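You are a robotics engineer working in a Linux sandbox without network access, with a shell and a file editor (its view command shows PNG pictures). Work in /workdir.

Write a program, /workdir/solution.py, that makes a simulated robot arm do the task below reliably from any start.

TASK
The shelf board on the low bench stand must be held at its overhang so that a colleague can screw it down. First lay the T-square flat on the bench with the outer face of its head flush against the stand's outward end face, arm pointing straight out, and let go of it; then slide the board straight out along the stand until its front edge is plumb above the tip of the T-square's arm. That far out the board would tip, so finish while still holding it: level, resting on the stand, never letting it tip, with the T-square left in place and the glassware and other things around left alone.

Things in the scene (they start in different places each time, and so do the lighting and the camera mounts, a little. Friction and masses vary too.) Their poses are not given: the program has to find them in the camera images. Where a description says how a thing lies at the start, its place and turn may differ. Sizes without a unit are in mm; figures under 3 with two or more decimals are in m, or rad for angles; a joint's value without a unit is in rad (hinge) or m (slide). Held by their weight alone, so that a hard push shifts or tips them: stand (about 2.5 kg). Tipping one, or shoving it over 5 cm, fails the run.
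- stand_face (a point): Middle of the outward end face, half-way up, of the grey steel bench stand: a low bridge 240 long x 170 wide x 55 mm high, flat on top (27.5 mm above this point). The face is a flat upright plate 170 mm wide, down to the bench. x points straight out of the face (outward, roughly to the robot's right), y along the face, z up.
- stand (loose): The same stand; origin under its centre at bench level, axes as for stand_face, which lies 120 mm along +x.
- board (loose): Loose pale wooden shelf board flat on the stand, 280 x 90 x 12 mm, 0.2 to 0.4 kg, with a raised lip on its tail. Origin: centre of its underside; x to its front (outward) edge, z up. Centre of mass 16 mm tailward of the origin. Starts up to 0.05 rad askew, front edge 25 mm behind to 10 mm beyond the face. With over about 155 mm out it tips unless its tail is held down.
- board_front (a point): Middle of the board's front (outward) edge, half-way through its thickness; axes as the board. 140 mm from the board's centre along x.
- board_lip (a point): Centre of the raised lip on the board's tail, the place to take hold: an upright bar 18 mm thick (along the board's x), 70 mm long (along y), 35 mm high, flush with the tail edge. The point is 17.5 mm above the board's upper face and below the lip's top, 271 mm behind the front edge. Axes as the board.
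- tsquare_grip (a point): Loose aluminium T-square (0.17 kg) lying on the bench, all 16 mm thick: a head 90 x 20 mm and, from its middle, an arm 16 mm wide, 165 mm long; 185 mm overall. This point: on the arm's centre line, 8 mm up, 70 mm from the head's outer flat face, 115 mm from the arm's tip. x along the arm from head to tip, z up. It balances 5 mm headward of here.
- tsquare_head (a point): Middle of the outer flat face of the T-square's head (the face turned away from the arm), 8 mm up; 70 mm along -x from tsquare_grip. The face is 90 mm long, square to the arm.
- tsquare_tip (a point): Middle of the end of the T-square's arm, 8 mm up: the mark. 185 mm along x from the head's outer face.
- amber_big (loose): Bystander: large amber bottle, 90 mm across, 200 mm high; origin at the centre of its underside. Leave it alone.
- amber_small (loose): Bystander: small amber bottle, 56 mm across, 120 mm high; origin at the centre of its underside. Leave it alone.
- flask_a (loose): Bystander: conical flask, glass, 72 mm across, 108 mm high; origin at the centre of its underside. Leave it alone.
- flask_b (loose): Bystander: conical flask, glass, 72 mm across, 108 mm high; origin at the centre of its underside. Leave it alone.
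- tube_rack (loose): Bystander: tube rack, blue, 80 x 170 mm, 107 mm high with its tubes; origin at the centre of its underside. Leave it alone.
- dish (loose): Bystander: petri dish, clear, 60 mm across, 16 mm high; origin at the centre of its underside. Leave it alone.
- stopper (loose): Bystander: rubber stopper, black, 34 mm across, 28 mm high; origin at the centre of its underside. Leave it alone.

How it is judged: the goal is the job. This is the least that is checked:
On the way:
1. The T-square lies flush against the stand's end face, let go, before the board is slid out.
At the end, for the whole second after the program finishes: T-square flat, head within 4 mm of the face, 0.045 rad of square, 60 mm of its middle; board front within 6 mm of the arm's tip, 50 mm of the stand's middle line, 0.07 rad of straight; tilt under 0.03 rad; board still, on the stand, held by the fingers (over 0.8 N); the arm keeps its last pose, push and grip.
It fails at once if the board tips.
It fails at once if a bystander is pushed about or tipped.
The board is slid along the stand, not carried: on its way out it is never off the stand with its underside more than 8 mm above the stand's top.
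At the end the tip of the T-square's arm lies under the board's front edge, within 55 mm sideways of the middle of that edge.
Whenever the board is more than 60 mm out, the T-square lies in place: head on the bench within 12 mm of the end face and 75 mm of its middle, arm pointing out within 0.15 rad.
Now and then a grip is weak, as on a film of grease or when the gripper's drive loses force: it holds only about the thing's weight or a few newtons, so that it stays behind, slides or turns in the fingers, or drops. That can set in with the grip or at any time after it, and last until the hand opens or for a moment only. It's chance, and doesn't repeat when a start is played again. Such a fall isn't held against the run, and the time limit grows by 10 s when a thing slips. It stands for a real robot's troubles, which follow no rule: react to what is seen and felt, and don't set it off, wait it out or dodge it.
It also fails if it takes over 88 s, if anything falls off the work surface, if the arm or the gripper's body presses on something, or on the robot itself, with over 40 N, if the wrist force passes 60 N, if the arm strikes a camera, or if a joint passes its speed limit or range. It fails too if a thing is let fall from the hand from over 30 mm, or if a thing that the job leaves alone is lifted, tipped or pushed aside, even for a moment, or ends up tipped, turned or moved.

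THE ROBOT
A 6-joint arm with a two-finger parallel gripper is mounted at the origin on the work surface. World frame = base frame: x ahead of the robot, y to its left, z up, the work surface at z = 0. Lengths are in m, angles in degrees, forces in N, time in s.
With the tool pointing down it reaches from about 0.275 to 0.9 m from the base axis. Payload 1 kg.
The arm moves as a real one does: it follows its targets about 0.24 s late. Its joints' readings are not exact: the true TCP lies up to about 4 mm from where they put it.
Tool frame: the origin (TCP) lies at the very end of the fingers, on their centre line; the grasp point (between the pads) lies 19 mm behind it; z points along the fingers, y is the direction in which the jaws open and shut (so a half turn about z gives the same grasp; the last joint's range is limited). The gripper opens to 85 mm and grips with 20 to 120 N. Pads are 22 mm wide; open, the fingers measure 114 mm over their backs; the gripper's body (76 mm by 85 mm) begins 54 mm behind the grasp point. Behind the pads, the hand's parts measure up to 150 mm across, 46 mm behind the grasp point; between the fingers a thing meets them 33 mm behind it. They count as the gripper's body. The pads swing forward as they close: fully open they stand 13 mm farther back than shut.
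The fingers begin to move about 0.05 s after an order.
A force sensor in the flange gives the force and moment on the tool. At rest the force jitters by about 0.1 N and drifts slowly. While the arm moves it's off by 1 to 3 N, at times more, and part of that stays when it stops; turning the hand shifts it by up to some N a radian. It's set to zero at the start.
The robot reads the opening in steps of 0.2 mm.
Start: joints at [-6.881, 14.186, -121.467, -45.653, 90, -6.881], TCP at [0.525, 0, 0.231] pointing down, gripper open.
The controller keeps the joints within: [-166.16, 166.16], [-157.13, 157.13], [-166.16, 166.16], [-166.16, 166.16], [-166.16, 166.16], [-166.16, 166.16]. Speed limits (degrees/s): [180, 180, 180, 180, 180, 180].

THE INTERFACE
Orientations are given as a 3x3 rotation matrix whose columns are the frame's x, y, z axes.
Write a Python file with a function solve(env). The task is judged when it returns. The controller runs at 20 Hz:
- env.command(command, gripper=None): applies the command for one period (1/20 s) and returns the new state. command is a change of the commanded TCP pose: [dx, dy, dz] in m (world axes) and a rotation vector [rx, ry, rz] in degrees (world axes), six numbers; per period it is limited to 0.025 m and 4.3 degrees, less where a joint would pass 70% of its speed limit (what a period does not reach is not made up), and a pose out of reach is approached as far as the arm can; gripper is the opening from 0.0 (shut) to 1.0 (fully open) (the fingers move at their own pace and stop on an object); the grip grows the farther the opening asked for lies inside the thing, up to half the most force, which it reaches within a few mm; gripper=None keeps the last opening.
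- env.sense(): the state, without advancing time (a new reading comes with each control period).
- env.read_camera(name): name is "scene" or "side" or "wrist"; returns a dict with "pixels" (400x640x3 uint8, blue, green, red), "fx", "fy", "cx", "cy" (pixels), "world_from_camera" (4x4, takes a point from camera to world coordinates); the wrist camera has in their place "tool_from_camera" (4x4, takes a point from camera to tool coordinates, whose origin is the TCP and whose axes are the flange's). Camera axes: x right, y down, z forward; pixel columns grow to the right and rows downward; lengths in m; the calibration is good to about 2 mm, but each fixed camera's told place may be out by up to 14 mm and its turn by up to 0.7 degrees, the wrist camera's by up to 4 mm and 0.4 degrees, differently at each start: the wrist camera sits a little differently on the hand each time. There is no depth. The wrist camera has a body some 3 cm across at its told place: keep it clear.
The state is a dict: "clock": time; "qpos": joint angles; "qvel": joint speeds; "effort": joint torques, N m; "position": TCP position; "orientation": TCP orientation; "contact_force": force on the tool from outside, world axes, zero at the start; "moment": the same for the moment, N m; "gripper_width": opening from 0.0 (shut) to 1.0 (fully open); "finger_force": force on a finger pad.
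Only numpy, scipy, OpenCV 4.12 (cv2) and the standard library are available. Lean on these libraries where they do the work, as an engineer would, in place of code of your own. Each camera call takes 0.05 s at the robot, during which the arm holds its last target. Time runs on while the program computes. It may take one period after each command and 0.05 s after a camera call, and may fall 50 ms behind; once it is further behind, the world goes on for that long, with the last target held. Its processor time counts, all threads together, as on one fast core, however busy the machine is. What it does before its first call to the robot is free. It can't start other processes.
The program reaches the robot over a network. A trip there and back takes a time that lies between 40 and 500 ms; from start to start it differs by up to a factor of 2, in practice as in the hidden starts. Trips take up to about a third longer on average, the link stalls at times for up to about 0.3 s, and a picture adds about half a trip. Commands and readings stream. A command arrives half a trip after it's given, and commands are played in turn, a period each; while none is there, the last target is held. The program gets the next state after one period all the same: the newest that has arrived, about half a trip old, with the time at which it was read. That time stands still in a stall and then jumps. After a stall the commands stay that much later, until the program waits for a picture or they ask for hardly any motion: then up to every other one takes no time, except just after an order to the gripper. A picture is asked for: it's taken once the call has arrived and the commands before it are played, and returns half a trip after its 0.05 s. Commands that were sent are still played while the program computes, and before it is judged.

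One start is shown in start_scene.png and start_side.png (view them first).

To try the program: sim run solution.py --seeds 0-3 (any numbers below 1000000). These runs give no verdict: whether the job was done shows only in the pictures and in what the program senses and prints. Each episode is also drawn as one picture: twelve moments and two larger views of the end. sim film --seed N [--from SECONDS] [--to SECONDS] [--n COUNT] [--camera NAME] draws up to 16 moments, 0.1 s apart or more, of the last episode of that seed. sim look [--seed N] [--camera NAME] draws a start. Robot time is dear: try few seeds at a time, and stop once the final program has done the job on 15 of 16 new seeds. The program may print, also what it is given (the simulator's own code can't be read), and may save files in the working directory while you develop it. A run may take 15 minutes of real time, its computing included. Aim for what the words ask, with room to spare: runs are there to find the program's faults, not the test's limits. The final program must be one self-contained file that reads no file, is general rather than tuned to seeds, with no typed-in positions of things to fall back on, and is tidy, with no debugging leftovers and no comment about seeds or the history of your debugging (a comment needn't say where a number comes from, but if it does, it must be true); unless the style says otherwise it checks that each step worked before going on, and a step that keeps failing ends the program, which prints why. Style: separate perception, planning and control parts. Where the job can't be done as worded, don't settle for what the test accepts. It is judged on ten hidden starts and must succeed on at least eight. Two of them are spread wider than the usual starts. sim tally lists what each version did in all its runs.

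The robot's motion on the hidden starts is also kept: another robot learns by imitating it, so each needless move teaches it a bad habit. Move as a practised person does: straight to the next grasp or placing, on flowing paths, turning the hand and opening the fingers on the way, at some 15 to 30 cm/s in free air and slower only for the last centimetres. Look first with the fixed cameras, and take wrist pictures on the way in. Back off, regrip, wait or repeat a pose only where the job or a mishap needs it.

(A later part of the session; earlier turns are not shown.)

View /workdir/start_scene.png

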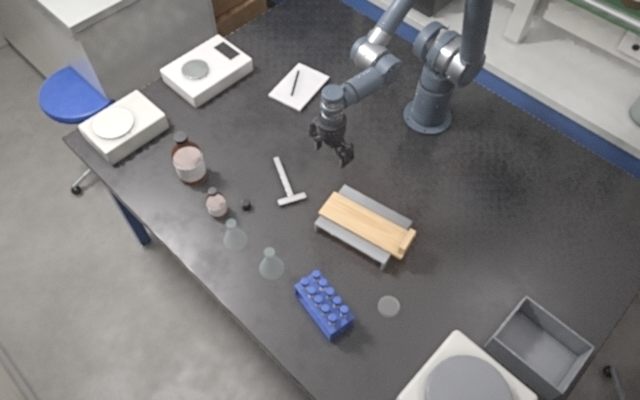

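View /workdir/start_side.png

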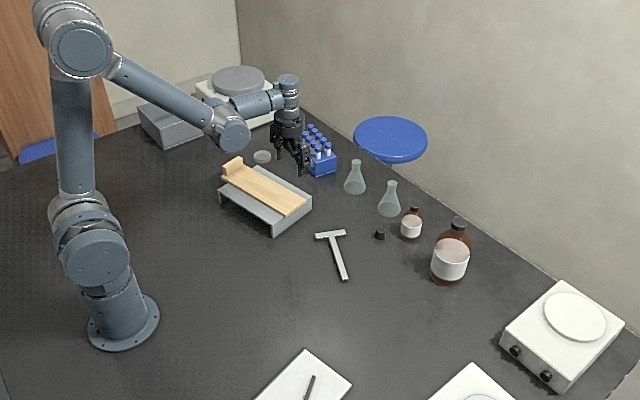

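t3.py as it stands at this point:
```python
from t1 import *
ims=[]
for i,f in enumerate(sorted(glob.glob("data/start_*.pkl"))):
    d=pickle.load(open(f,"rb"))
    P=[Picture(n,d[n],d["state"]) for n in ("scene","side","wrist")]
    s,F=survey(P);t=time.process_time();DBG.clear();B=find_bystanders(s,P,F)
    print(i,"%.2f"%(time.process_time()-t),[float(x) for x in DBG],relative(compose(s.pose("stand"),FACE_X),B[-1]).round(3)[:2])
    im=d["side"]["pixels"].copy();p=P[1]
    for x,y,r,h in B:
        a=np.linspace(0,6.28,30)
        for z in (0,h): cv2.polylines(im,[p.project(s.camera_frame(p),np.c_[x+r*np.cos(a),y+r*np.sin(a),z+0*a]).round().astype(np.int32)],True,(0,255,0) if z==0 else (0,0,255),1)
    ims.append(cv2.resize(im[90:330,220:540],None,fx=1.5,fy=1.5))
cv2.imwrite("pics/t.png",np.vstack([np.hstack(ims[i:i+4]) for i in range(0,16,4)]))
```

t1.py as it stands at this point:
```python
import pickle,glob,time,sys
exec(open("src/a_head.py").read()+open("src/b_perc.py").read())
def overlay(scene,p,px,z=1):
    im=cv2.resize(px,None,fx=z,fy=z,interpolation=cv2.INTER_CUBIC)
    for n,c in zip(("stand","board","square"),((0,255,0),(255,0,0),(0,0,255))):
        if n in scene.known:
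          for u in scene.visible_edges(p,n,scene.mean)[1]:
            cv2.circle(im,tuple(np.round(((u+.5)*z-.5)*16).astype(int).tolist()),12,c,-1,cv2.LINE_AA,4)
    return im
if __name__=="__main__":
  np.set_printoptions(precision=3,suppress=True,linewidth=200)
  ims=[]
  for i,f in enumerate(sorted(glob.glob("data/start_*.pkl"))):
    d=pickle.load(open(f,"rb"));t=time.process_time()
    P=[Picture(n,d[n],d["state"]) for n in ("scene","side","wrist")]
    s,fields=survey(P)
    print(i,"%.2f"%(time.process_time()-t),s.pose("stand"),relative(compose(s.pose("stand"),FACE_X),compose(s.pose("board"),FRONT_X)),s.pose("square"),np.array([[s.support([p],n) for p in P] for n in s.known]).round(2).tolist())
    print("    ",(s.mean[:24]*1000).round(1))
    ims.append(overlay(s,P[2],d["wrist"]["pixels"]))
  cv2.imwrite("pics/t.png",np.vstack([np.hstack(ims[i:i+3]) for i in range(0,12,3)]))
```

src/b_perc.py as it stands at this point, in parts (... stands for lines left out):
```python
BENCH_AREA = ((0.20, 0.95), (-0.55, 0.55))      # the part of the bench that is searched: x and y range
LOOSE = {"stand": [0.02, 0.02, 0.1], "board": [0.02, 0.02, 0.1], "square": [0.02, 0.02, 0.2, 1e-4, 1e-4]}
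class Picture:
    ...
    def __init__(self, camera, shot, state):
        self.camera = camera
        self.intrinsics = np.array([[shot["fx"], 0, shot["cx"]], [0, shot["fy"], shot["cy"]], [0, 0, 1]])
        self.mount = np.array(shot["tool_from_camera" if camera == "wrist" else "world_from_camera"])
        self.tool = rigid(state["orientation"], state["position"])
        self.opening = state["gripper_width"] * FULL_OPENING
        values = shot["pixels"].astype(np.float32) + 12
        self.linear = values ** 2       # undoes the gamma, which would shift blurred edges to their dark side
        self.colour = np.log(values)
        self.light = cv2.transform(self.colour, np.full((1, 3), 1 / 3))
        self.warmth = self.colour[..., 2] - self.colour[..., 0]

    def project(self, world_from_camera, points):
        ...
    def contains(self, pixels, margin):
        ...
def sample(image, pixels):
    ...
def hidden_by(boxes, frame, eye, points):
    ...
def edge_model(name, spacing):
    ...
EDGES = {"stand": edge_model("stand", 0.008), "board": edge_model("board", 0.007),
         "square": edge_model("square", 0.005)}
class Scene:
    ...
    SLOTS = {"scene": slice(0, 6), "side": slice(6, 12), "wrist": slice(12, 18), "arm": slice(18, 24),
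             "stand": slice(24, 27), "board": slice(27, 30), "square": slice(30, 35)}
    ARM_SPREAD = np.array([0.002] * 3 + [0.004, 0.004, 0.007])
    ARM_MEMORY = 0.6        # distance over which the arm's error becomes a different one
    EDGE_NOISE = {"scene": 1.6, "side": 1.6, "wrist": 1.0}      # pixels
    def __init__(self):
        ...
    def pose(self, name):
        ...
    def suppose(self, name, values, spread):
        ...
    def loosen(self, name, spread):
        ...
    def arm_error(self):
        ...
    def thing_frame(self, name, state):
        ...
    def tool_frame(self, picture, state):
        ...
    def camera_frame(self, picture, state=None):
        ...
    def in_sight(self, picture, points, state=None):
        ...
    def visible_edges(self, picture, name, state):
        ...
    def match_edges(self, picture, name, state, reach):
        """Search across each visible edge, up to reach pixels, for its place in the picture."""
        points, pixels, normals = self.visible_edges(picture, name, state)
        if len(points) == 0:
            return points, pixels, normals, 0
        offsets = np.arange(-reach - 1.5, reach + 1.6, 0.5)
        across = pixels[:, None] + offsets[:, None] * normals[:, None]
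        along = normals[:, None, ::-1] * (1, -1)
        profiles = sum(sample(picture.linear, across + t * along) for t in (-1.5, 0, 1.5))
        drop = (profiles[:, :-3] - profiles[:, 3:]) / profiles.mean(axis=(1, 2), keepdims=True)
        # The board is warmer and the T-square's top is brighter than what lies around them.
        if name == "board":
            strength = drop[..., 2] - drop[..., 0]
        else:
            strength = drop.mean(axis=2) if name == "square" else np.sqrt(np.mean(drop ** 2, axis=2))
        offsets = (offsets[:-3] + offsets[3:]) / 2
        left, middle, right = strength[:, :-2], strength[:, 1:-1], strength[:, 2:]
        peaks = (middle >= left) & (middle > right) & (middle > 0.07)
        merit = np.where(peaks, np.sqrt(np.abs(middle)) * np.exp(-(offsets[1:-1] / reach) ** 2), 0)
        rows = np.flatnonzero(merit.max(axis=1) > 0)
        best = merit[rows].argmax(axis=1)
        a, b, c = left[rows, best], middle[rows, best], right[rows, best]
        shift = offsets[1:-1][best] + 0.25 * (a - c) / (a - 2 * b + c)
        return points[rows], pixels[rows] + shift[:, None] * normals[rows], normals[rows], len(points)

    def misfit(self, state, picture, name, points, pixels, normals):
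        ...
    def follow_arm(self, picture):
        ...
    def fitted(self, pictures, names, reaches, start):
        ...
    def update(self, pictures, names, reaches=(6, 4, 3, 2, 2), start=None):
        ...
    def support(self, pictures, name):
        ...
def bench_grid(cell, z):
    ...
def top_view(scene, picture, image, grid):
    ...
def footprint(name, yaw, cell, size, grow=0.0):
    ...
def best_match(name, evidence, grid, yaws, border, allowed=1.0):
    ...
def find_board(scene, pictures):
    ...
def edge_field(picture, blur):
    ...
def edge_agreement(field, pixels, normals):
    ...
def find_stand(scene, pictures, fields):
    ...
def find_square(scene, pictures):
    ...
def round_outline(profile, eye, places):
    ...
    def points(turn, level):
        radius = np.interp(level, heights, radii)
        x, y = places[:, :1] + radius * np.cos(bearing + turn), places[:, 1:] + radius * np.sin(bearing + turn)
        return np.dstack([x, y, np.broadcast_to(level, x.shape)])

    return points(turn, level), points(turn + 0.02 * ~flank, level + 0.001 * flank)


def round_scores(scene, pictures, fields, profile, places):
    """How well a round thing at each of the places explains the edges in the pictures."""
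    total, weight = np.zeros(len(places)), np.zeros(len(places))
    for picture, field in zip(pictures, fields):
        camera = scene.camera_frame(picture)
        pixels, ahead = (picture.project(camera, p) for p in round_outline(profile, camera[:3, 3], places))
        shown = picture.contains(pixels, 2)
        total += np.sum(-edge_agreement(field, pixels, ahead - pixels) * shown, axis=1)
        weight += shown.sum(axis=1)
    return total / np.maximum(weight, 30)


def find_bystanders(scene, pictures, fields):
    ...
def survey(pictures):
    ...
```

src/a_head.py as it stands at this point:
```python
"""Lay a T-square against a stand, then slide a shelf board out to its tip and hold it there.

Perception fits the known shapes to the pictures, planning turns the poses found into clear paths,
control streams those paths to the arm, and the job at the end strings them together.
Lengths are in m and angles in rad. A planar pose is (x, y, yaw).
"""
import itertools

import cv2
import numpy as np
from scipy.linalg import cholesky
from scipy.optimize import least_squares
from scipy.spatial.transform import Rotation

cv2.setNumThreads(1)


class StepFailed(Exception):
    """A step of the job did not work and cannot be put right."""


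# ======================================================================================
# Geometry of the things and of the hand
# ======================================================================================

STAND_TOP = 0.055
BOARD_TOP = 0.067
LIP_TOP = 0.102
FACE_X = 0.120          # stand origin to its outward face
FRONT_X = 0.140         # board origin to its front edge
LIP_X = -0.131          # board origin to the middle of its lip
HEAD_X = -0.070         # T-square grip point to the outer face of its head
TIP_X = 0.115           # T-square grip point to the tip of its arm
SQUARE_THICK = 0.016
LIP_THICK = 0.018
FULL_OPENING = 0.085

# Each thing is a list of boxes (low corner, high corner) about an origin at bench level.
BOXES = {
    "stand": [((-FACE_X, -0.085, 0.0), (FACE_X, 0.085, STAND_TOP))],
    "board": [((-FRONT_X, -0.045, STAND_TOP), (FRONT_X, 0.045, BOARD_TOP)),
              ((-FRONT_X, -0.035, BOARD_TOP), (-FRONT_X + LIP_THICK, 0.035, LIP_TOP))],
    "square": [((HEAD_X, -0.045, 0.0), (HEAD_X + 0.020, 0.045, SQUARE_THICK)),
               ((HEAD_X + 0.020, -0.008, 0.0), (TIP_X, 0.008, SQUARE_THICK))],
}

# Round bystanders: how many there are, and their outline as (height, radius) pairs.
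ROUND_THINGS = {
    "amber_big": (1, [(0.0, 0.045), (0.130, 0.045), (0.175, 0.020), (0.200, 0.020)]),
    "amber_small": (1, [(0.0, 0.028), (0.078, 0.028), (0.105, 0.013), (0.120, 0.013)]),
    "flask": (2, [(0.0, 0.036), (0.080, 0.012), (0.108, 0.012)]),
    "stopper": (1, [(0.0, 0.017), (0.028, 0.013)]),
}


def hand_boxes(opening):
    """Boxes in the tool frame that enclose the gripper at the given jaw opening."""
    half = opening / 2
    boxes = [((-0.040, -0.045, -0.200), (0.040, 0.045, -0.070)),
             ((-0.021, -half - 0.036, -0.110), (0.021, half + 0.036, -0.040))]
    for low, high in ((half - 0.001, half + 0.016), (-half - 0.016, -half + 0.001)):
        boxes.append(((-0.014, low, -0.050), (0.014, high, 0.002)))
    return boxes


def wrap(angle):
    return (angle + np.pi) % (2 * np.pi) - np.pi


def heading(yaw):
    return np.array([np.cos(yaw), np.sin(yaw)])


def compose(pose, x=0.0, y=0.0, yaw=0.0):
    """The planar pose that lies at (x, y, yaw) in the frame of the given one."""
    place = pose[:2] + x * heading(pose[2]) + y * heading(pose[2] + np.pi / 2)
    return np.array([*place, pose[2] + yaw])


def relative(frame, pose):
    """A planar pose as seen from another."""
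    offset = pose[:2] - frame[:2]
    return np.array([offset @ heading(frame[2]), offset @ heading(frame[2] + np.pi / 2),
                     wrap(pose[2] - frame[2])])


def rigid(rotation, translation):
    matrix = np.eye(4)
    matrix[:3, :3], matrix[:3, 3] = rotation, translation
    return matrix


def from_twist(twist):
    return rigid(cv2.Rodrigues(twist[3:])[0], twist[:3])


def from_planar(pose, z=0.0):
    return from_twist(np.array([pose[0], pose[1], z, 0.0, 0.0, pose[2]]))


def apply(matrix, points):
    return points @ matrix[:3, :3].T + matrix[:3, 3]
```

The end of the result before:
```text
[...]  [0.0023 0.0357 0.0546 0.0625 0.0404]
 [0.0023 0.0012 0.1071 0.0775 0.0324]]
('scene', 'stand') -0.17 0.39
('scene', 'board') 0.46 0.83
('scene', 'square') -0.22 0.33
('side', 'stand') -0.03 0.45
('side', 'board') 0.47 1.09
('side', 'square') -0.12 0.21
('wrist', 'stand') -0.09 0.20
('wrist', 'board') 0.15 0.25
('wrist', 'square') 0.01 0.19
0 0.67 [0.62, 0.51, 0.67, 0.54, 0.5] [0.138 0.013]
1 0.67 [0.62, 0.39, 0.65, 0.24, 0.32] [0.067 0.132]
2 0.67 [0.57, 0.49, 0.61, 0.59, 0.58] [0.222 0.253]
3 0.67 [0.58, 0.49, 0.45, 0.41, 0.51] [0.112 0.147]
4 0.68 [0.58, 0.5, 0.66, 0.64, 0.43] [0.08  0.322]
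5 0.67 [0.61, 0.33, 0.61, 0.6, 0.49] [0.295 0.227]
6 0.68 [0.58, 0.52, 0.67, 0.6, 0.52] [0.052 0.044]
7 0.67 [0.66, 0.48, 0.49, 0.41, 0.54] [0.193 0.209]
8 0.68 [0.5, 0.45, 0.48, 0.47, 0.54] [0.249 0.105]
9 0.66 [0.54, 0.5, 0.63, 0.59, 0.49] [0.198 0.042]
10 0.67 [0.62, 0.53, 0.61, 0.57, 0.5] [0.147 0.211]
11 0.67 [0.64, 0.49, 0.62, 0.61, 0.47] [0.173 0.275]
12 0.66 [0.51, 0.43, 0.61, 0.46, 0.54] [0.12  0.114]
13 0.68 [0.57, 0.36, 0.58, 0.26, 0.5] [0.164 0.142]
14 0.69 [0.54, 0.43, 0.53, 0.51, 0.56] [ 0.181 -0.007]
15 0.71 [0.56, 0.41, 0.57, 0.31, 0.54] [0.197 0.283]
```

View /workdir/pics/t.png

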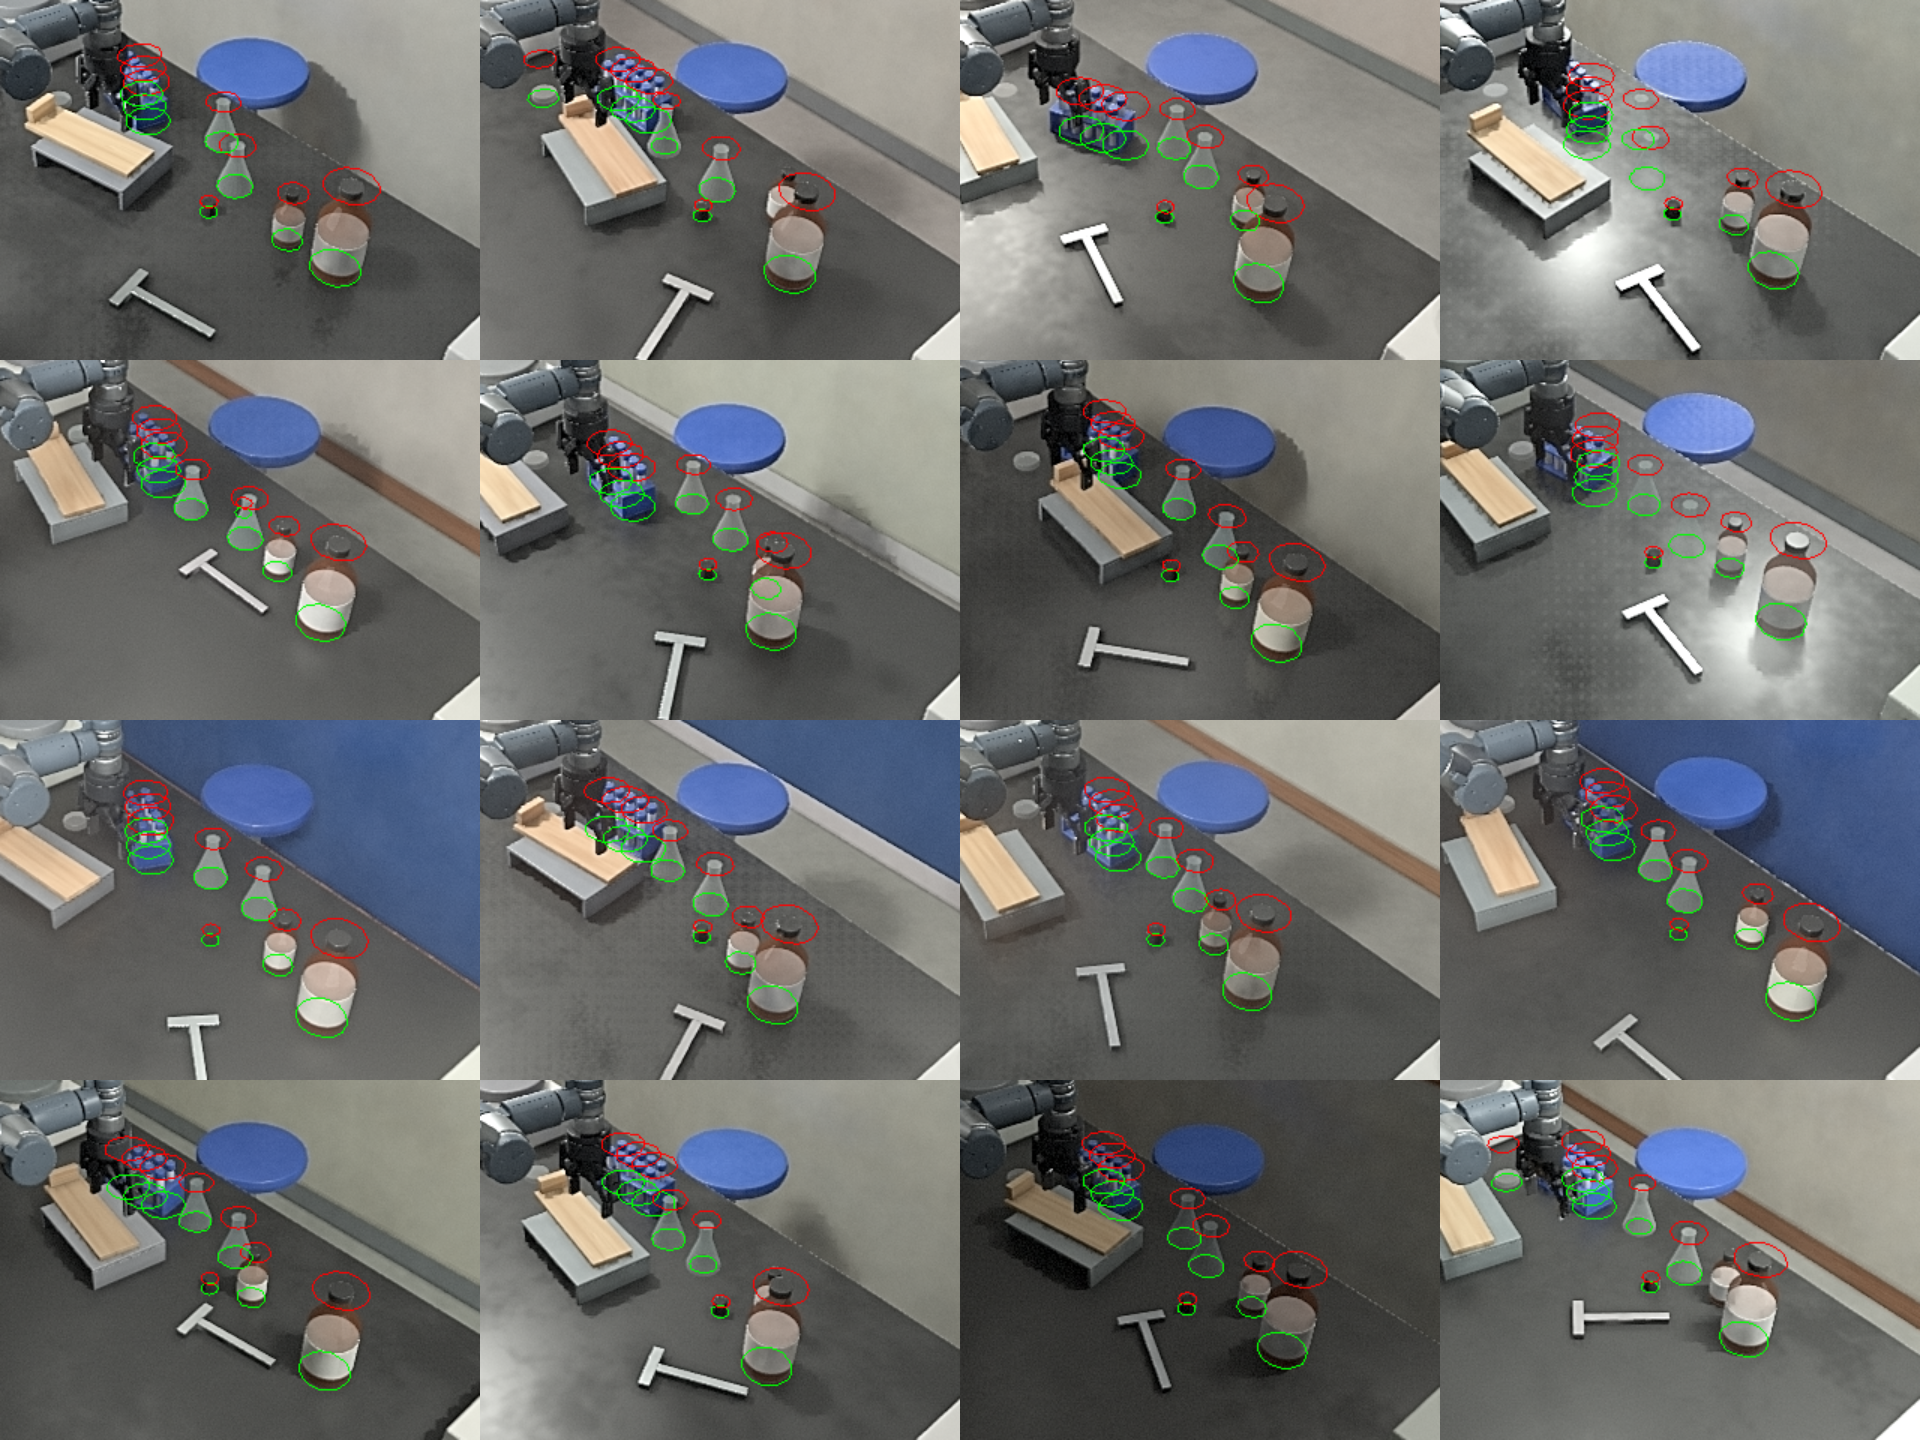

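```bash
cd /workdir; python3 - <<'E'
s=open("src/b_perc.py").read()
s=s.replace('''        self.linear = values ** 2       # undoes the gamma, which would shift blurred edges to their dark side
''','''        self.values = values
''')
s=s.replace('''        profiles = sum(sample(picture.linear, across + t * along) for t in (-1.5, 0, 1.5))
''','''        profiles = sum(sample(picture.values, across + t * along) for t in (-1.5, 0, 1.5))
        if name != "board":
            profiles = profiles ** 2        # undoes the gamma, which shifts blurred edges to their dark side
''').replace("(middle > 0.07)",'(middle > (0.04 if name == "board" else 0.08))')
a=s.index("def round_scores");b=s.index("DBG=[]")
s=s[:a]+'''def round_scores(scene, pictures, fields, masks, profile, places):
    """How well a round thing at each of the places explains the edges in the pictures' unmasked parts."""
    total, weight = np.zeros(len(places)), np.zeros(len(places))
    for picture, field, mask in zip(pictures, fields, masks):
        camera = scene.camera_frame(picture)
        foot = picture.project(camera, np.column_stack([places, np.zeros(len(places))]))
        near = np.flatnonzero(picture.contains(foot, -20))
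        if len(near):
            pixels, ahead = (picture.project(camera, p) for p in round_outline(profile, camera[:3, 3], places[near]))
            shown = picture.contains(pixels, 2) & (sample(mask, pixels) == 0)
            total[near] -= np.sum(edge_agreement(field, pixels, ahead - pixels) * shown, axis=1)
            weight[near] += shown.sum(axis=1)
    return total / np.maximum(weight, 26)


def find_rack(scene, picture):
    """The tube rack, found by its blue colour, as a row of upright cylinders."""
    cell = 0.006
    grid = bench_grid(cell, 0.06)
    warmth, shown = top_view(scene, picture, picture.warmth, grid)
    blue = shown & (warmth - np.median(picture.warmth[::8, ::8]) < -0.4)
    blobs = cv2.findContours(blue.astype(np.uint8), cv2.RETR_EXTERNAL, cv2.CHAIN_APPROX_SIMPLE)[0]
    if not blobs:
        return []
    (column, row), size, angle = cv2.minAreaRect(max(blobs, key=cv2.contourArea))
    along = heading(np.radians(angle + 90 * (size[1] > size[0])))
    middle = grid[0, 0, :2] + cell * np.array([column, row])
    return [(*(middle + step * along), 0.050, 0.107) for step in (-0.055, 0, 0.055)]


def find_bystanders(scene, pictures, fields):
    """The things to keep clear of, as upright cylinders: rows of x, y, radius and height."""
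    found = find_rack(scene, pictures[0])
    masks = [np.zeros(picture.light.shape, np.uint8) for picture in pictures]
    for count, profile in ROUND_THINGS.values():
        height, radius = profile[-1][0], profile[0][1]
        cell = 0.007 + radius / 12
        nearby = np.array(list(itertools.product(np.linspace(-cell, cell, 9) * 0.7, repeat=2)))
        places = bench_grid(cell, 0.0)[..., :2].reshape(-1, 2)
        for name in scene.known:
            places = places[distance_to(name, scene.pose(name), places) > 0.7 * radius]
        scores = round_scores(scene, pictures, fields, masks, profile, places)
        for _ in range(count):
            for x, y, other, _ in found:
                scores[np.hypot(*(places - (x, y)).T) < 0.8 * (radius + other)] = -1
            tries = (places[np.argsort(scores)[-15:], None] + nearby).reshape(-1, 2)
            fine = round_scores(scene, pictures, fields, masks, profile, tries)
            place = tries[fine.argmax()]
            found.append((*place, radius, height))
            DBG.append(round(fine.max(), 2))
            for picture, mask in zip(pictures, masks):
                camera = scene.camera_frame(picture)
                outline = picture.project(camera, round_outline(profile, camera[:3, 3], place[None])[0][0])
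                cv2.fillConvexPoly(mask, cv2.convexHull(outline.astype(np.int32)), 1)
    return np.array(found)

'''+s[b:]
open("src/b_perc.py","w").write(s)
s=open("src/a_head.py").read()
l='    "amber_small": (1, [(0.0, 0.028), (0.078, 0.028), (0.105, 0.013), (0.120, 0.013)]),\n'
s=s.replace(l,"").replace('    "stopper"',l+'    "stopper"')
s=s.replace("def rigid(",'''def distance_to(name, pose, places):
    """Distance of places on the bench from a thing's footprint; zero on it."""
    local = (places - pose[:2]) @ np.column_stack([heading(pose[2]), heading(pose[2] + np.pi / 2)])
    return np.min([np.linalg.norm(local - np.clip(local, low[:2], high[:2]), axis=-1)
                   for low, high in BOXES[name]], axis=0)


def rigid(''')
open("src/a_head.py","w").write(s)
E
OMP_NUM_THREADS=1 python3 t3.py
cat > src/logwrap.py <<'E'


class _Log:
    def __init__(s, env):
        s.env = env; s.rec = []
    def sense(s):
        st = s.env.sense(); s.rec.append(("sense", st)); return st
    def command(s, c, gripper=None):
        st = s.env.command(c, gripper=gripper); s.rec.append(("cmd", st, np.array(c), gripper)); return st
    def read_camera(s, n):
        im = s.env.read_camera(n); s.rec.append(("pic", s.env.sense(), n, im)); return im
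_solve = solve
def solve(env):
    import pickle
    L = _Log(env)
    try:
        _solve(L)
    finally:
        tag = "%06d" % (int(abs(L.rec[[r[0] for r in L.rec].index("pic")][3]["world_from_camera"][0, 3]) * 1e8) % 1000000)
        print("log", tag)
        pickle.dump(L.rec, open("data/run_%s.pkl" % tag, "wb"))
E
cat > exp1.py <<'E'
def solve(env):
    st=env.sense();P=[Picture(n,env.read_camera(n),st) for n in ("scene","side","wrist")]
    s,_=survey(P);T=s.pose("square");print(T)
    cur=np.array([*st["position"],0.])
    def go(p,t,g=None,hold=20):
        nonlocal cur
        n=int(t*20);u=np.linspace(0,1,n+1);u=u*u*(3-2*u)
        for d in np.diff(u)[:,None]*(np.array(p)-cur): env.command([*d[:3],0,0,np.degrees(d[3])],g)
        cur=np.array(p)
        for i in range(hold): x=env.command(np.zeros(6),g)
        if hold: print(np.round(cur,4),np.round(x["position"]-cur[:3],4),x["contact_force"].round(1),x["orientation"][:2,2].round(4),round(wrap(np.arctan2(x["orientation"][1,0],x["orientation"][0,0])-cur[3]),4),round(x["gripper_width"]*85,1),round(x["finger_force"],1))
    g=compose(T,-0.005);y=wrap(T[2]+np.pi)
    go([*g[:2],.07,y],2,.42,0);env.read_camera("wrist")
    go(cur,.05);env.read_camera("wrist")
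    go([*g[:2],.010,y],1);env.read_camera("wrist")
    for z in np.arange(.008,-.008,-.001):
        go([*g[:2],z,y],.1,hold=14)
        if env.sense()["contact_force"][2]>12:break
    go([*g[:2],cur[2]+.007,y],.3);go(cur,.1,0.,30);env.read_camera("wrist")
    go(cur+(0,0,.03,0),.6);env.read_camera("wrist");go(cur-(0,0,.03,0),.6);go(cur,.1,.35)
E
cat src/a_head.py src/b_perc.py exp1.py src/logwrap.py > dev.py; sim run dev.py --seeds 2-3
```

View /workdir/pics/t.png

```text
0 0.25 [0.62, 0.67, 0.59, 0.52, 0.51] [0.137 0.014]
1 0.24 [0.62, 0.65, 0.61, 0.51, 0.34] [0.324 0.225]
2 0.26 [0.57, 0.61, 0.59, 0.51, 0.59] [0.221 0.253]
3 0.25 [0.58, 0.45, 0.45, 0.51, 0.52] [0.113 0.147]
4 0.25 [0.59, 0.66, 0.64, 0.5, 0.59] [0.08  0.322]
5 0.25 [0.61, 0.61, 0.6, 0.45, 0.49] [0.295 0.227]
6 0.24 [0.58, 0.67, 0.61, 0.53, 0.52] [0.052 0.044]
7 0.25 [0.66, 0.49, 0.41, 0.48, 0.56] [0.193 0.209]
8 0.25 [0.51, 0.49, 0.48, 0.45, 0.54] [0.248 0.106]
9 0.25 [0.53, 0.64, 0.6, 0.55, 0.47] [0.197 0.042]
10 0.24 [0.63, 0.62, 0.58, 0.56, 0.5] [0.149 0.21 ]
11 0.25 [0.64, 0.62, 0.61, 0.49, 0.48] [0.172 0.275]
12 0.26 [0.51, 0.61, 0.46, 0.41, 0.55] [0.119 0.114]
13 0.26 [0.56, 0.62, 0.58, 0.47, 0.5] [0.164 0.142]
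14 0.26 [0.54, 0.54, 0.53, 0.49, 0.56] [ 0.181 -0.008]
15 0.26 [0.56, 0.58, 0.57, 0.41, 0.54] [0.198 0.282]
seed 2: ran (29.61 s, 0.42 s of it while the program computed)
  peaks (forces smoothed over 0.04 s; joint_speed as a share of its limit): {'wrist_N': 13.01, 'joint_speed': 0.35}
  printed:
    [ 0.48126181 -0.14060869 -1.91291128]
    [ 0.4829 -0.1359  0.07    1.2287] [ 0.0045 -0.0005  0.004 ] [0.4 1.6 0.9] [0. 0.] 0.0 35.7 0.0
    [ 0.4829 -0.1359  0.01    1.2287] [ 0.0046 -0.0006  0.004 ] [-0.2  1.4  0.5] [ 0.0002 -0.0001] 0.0 35.7 0.0
    [ 0.4829 -0.1359  0.008   1.2287] [ 0.0045 -0.0005  0.004 ] [-0.1  1.2  0.7] [0. 0.] 0.0 35.7 0.0
    [ 0.4829 -0.1359  0.007   1.2287] [ 0.0045 -0.0005  0.004 ] [-0.   1.2  0.1] [0. 0.] 0.0 35.7 0.0
    [ 0.4829 -0.1359  0.006   1.2287] [ 0.0045 -0.0006  0.004 ] [-0.6  1.   0.5] [0. 0.] 0.0 35.7 0.0
    [ 0.4829 -0.1359  0.005   1.2287] [ 0.0045 -0.0006  0.004 ] [-0.3  1.1  0.3] [0. 0.] 0.0 35.7 0.0
    [ 0.4829 -0.1359  0.004   1.2287] [ 0.0045 -0.0006  0.004 ] [-0.1  1.4  0.3] [0. 0.] 0.0 35.7 0.0
    [ 0.4829 -0.1359  0.003   1.2287] [ 0.0045 -0.0006  0.004 ] [0.2 1.1 0.7] [0. 0.] 0.0 35.7 0.0
    [ 0.4829 -0.1359  0.002   1.2287] [ 0.0045 -0.0006  0.004 ] [-0.3  1.   0.7] [0. 0.] -0.0 35.7 0.0
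    [ 4.8290e-01 -1.3590e-01  1.0000e-03  1.2287e+00] [ 0.0045 -0.0006  0.004 ] [-0.1  1.1  0.5] [0. 0.] 0.0 35.7 0.0
    [ 0.4829 -0.1359  0.      1.2287] [ 0.0045 -0.0006  0.004 ] [-0.3  1.5  0.4] [0. 0.] 0.0 35.7 0.0
    [ 4.8290e-01 -1.3590e-01 -1.0000e-03  1.2287e+00] [ 0.0045 -0.0006  0.004 ] [-0.3  1.6  0.5] [0. 0.] -0.0 35.7 0.0
    [ 0.4829 -0.1359 -0.002   1.2287] [ 0.0045 -0.0006  0.004 ] [-0.4  1.7  0.6] [0. 0.] 0.0 35.7 0.0
    [ 0.4829 -0.1359 -0.003   1.2287] [ 0.0045 -0.0005  0.004 ] [-0.2  1.3  0.4] [-0.  0.] 0.0 35.7 0.0
    [ 0.4829 -0.1359 -0.004   1.2287] [ 0.0045 -0.0006  0.004 ] [-0.4  1.4  0.3] [0. 0.] 0.0 35.7 0.0
    [ 0.4829 -0.1359 -0.005   1.2287] [ 0.0045 -0.0006  0.004 ] [-0.2  1.6  0.5] [0. 0.] 0.0 35.7 0.0
    [ 0.4829 -0.1359 -0.006   1.2287] [ 0.0045 -0.0006  0.004 ] [-0.7  1.8  0.9] [ 0.0001 -0.0001] 0.0 35.7 0.3
    [ 0.4829 -0.1359 -0.007   1.2287] [ 0.0046 -0.0006  0.005 ] [-5.7  3.7 11.1] [ 0.0019 -0.001 ] 0.0001 35.7 5.5
    [ 0.4829 -0.1359  0.      1.2287] [ 0.0046 -0.0006  0.0039] [-0.1  1.7 -0.3] [ 0.0003 -0.0001] 0.0 35.7 0.0
    [ 0.4829 -0.1359  0.      1.2287] [ 0.0046 -0.0006  0.0041] [0.3 0.8 0.5] [ 0.0005 -0.0004] 0.0 14.0 61.8
    [ 0.4829 -0.1359  0.03    1.2287] [ 0.0044 -0.0005  0.0038] [-0.2  1.3 -1.8] [-0.0002 -0.    ] 0.0 14.0 61.5
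    [ 0.4829 -0.1359  0.      1.2287] [ 0.0046 -0.0006  0.0041] [-0.8  0.8 -0.6] [ 0.0004 -0.0003] 0.0 14.0 61.6
    [ 0.4829 -0.1359  0.      1.2287] [ 0.0047 -0.0006  0.004 ] [-0.1  1.3  0.1] [ 0.0005 -0.0003] 0.0 29.8 0.0
    log 788278
seed 3: ran (29.97 s, 0.4 s of it while the program computed)
  peaks (forces smoothed over 0.04 s; joint_speed as a share of its limit): {'wrist_N': 9.11, 'joint_speed': 0.44}
  printed:
    [ 0.51774488 -0.29617805 -1.78125748]
    [ 0.5188 -0.2913  0.07    1.3603] [ 0.0045 -0.0005  0.0039] [-2.   0.1  0.2] [-0.  0.] 0.0 35.7 0.0
    [ 0.5188 -0.2913  0.01    1.3603] [ 0.0046 -0.0006  0.0041] [-1.6 -0.5 -0.2] [ 0.0002 -0.0001] 0.0 35.7 0.0
    [ 0.5188 -0.2913  0.008   1.3603] [ 0.0045 -0.0006  0.004 ] [-1.5 -0.3 -0.4] [0. 0.] 0.0 35.7 0.0
    [ 0.5188 -0.2913  0.007   1.3603] [ 0.0045 -0.0005  0.004 ] [-1.6 -0.1 -0. ] [0. 0.] -0.0 35.7 0.0
    [ 0.5188 -0.2913  0.006   1.3603] [ 0.0045 -0.0006  0.004 ] [-1.5  0.2 -0.1] [ 0.0001 -0.    ] 0.0 35.7 0.0
    [ 0.5188 -0.2913  0.005   1.3603] [ 0.0046 -0.0006  0.004 ] [-1.5 -0.2 -0.2] [ 0.0001 -0.0001] 0.0 35.7 0.0
    [ 0.5188 -0.2913  0.004   1.3603] [ 0.0045 -0.0006  0.004 ] [-1.8  0.4 -0.1] [ 0.0001 -0.    ] 0.0 35.7 0.0
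    [ 0.5188 -0.2913  0.003   1.3603] [ 0.0045 -0.0006  0.004 ] [-1.4 -0.1 -0.2] [ 0.0001 -0.    ] 0.0 35.7 0.0
    [ 0.5188 -0.2913  0.002   1.3603] [ 0.0045 -0.0006  0.004 ] [-1.5  0.  -0.2] [ 0. -0.] 0.0 35.7 0.0
    [ 5.1880e-01 -2.9130e-01  1.0000e-03  1.3603e+00] [ 0.0045 -0.0006  0.004 ] [-1.7  0.2  0.1] [ 0. -0.] 0.0 35.7 0.0
    [ 0.5188 -0.2913  0.      1.3603] [ 0.0045 -0.0006  0.004 ] [-2.1 -0.1 -0.4] [ 0. -0.] 0.0 35.7 0.0
    [ 5.1880e-01 -2.9130e-01 -1.0000e-03  1.3603e+00] [ 0.0046 -0.0006  0.0041] [-1.1 -0.2 -0.2] [ 0.0001 -0.0001] -0.0 35.7 0.0
    [ 0.5188 -0.2913 -0.002   1.3603] [ 0.0045 -0.0006  0.004 ] [-1.5 -0.2  0.2] [ 0.0001 -0.    ] 0.0 35.7 0.0
    [ 0.5188 -0.2913 -0.003   1.3603] [ 0.0045 -0.0006  0.004 ] [-1.2  0.1  0. ] [ 0. -0.] 0.0 35.7 0.0
    [ 0.5188 -0.2913 -0.004   1.3603] [ 0.0045 -0.0006  0.004 ] [-1.5 -0.2  0. ] [ 0.0001 -0.    ] -0.0 35.7 0.0
    [ 0.5188 -0.2913 -0.005   1.3603] [ 0.0045 -0.0006  0.004 ] [-1.1  0.2  0. ] [ 0.0001 -0.    ] -0.0 35.7 0.0
    [ 0.5188 -0.2913 -0.006   1.3603] [ 0.0045 -0.0006  0.004 ] [-1.1 -0.2 -0. ] [ 0. -0.] -0.0 35.7 0.0
    [ 0.5188 -0.2913 -0.007   1.3603] [ 0.0046 -0.0006  0.0047] [-6.   2.4  7.5] [ 0.0007 -0.0008] 0.0002 35.7 3.6
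    [ 0.5188 -0.2913  0.      1.3603] [ 0.0046 -0.0007  0.004 ] [-1.2  0.1 -0.2] [ 0.0001 -0.0003] 0.0 35.7 0.0
    [ 0.5188 -0.2913  0.      1.3603] [ 0.0047 -0.0007  0.0042] [-1.  -0.1  0.5] [ 0.0005 -0.0006] 0.0 14.0 61.9
    [ 0.5188 -0.2913  0.03    1.3603] [ 0.0044 -0.0005  0.0038] [-1.1  0.3 -2.1] [-0.0003  0.    ] 0.0 14.0 61.6
    [ 0.5188 -0.2913  0.      1.3603] [ 0.0047 -0.0007  0.0042] [-1.5 -0.1 -0.8] [ 0.0005 -0.0004] -0.0 14.0 61.7
    [ 0.5188 -0.2913  0.      1.3603] [ 0.0047 -0.0007  0.004 ] [-1.2 -0.2 -0.1] [ 0.0005 -0.0003] 0.0 29.8 0.0
    log 970968
seed 2 drawn, picture: /workdir/pics/film_18_2.png
seed 3 drawn, picture: /workdir/pics/film_18_3.png
2 run
```

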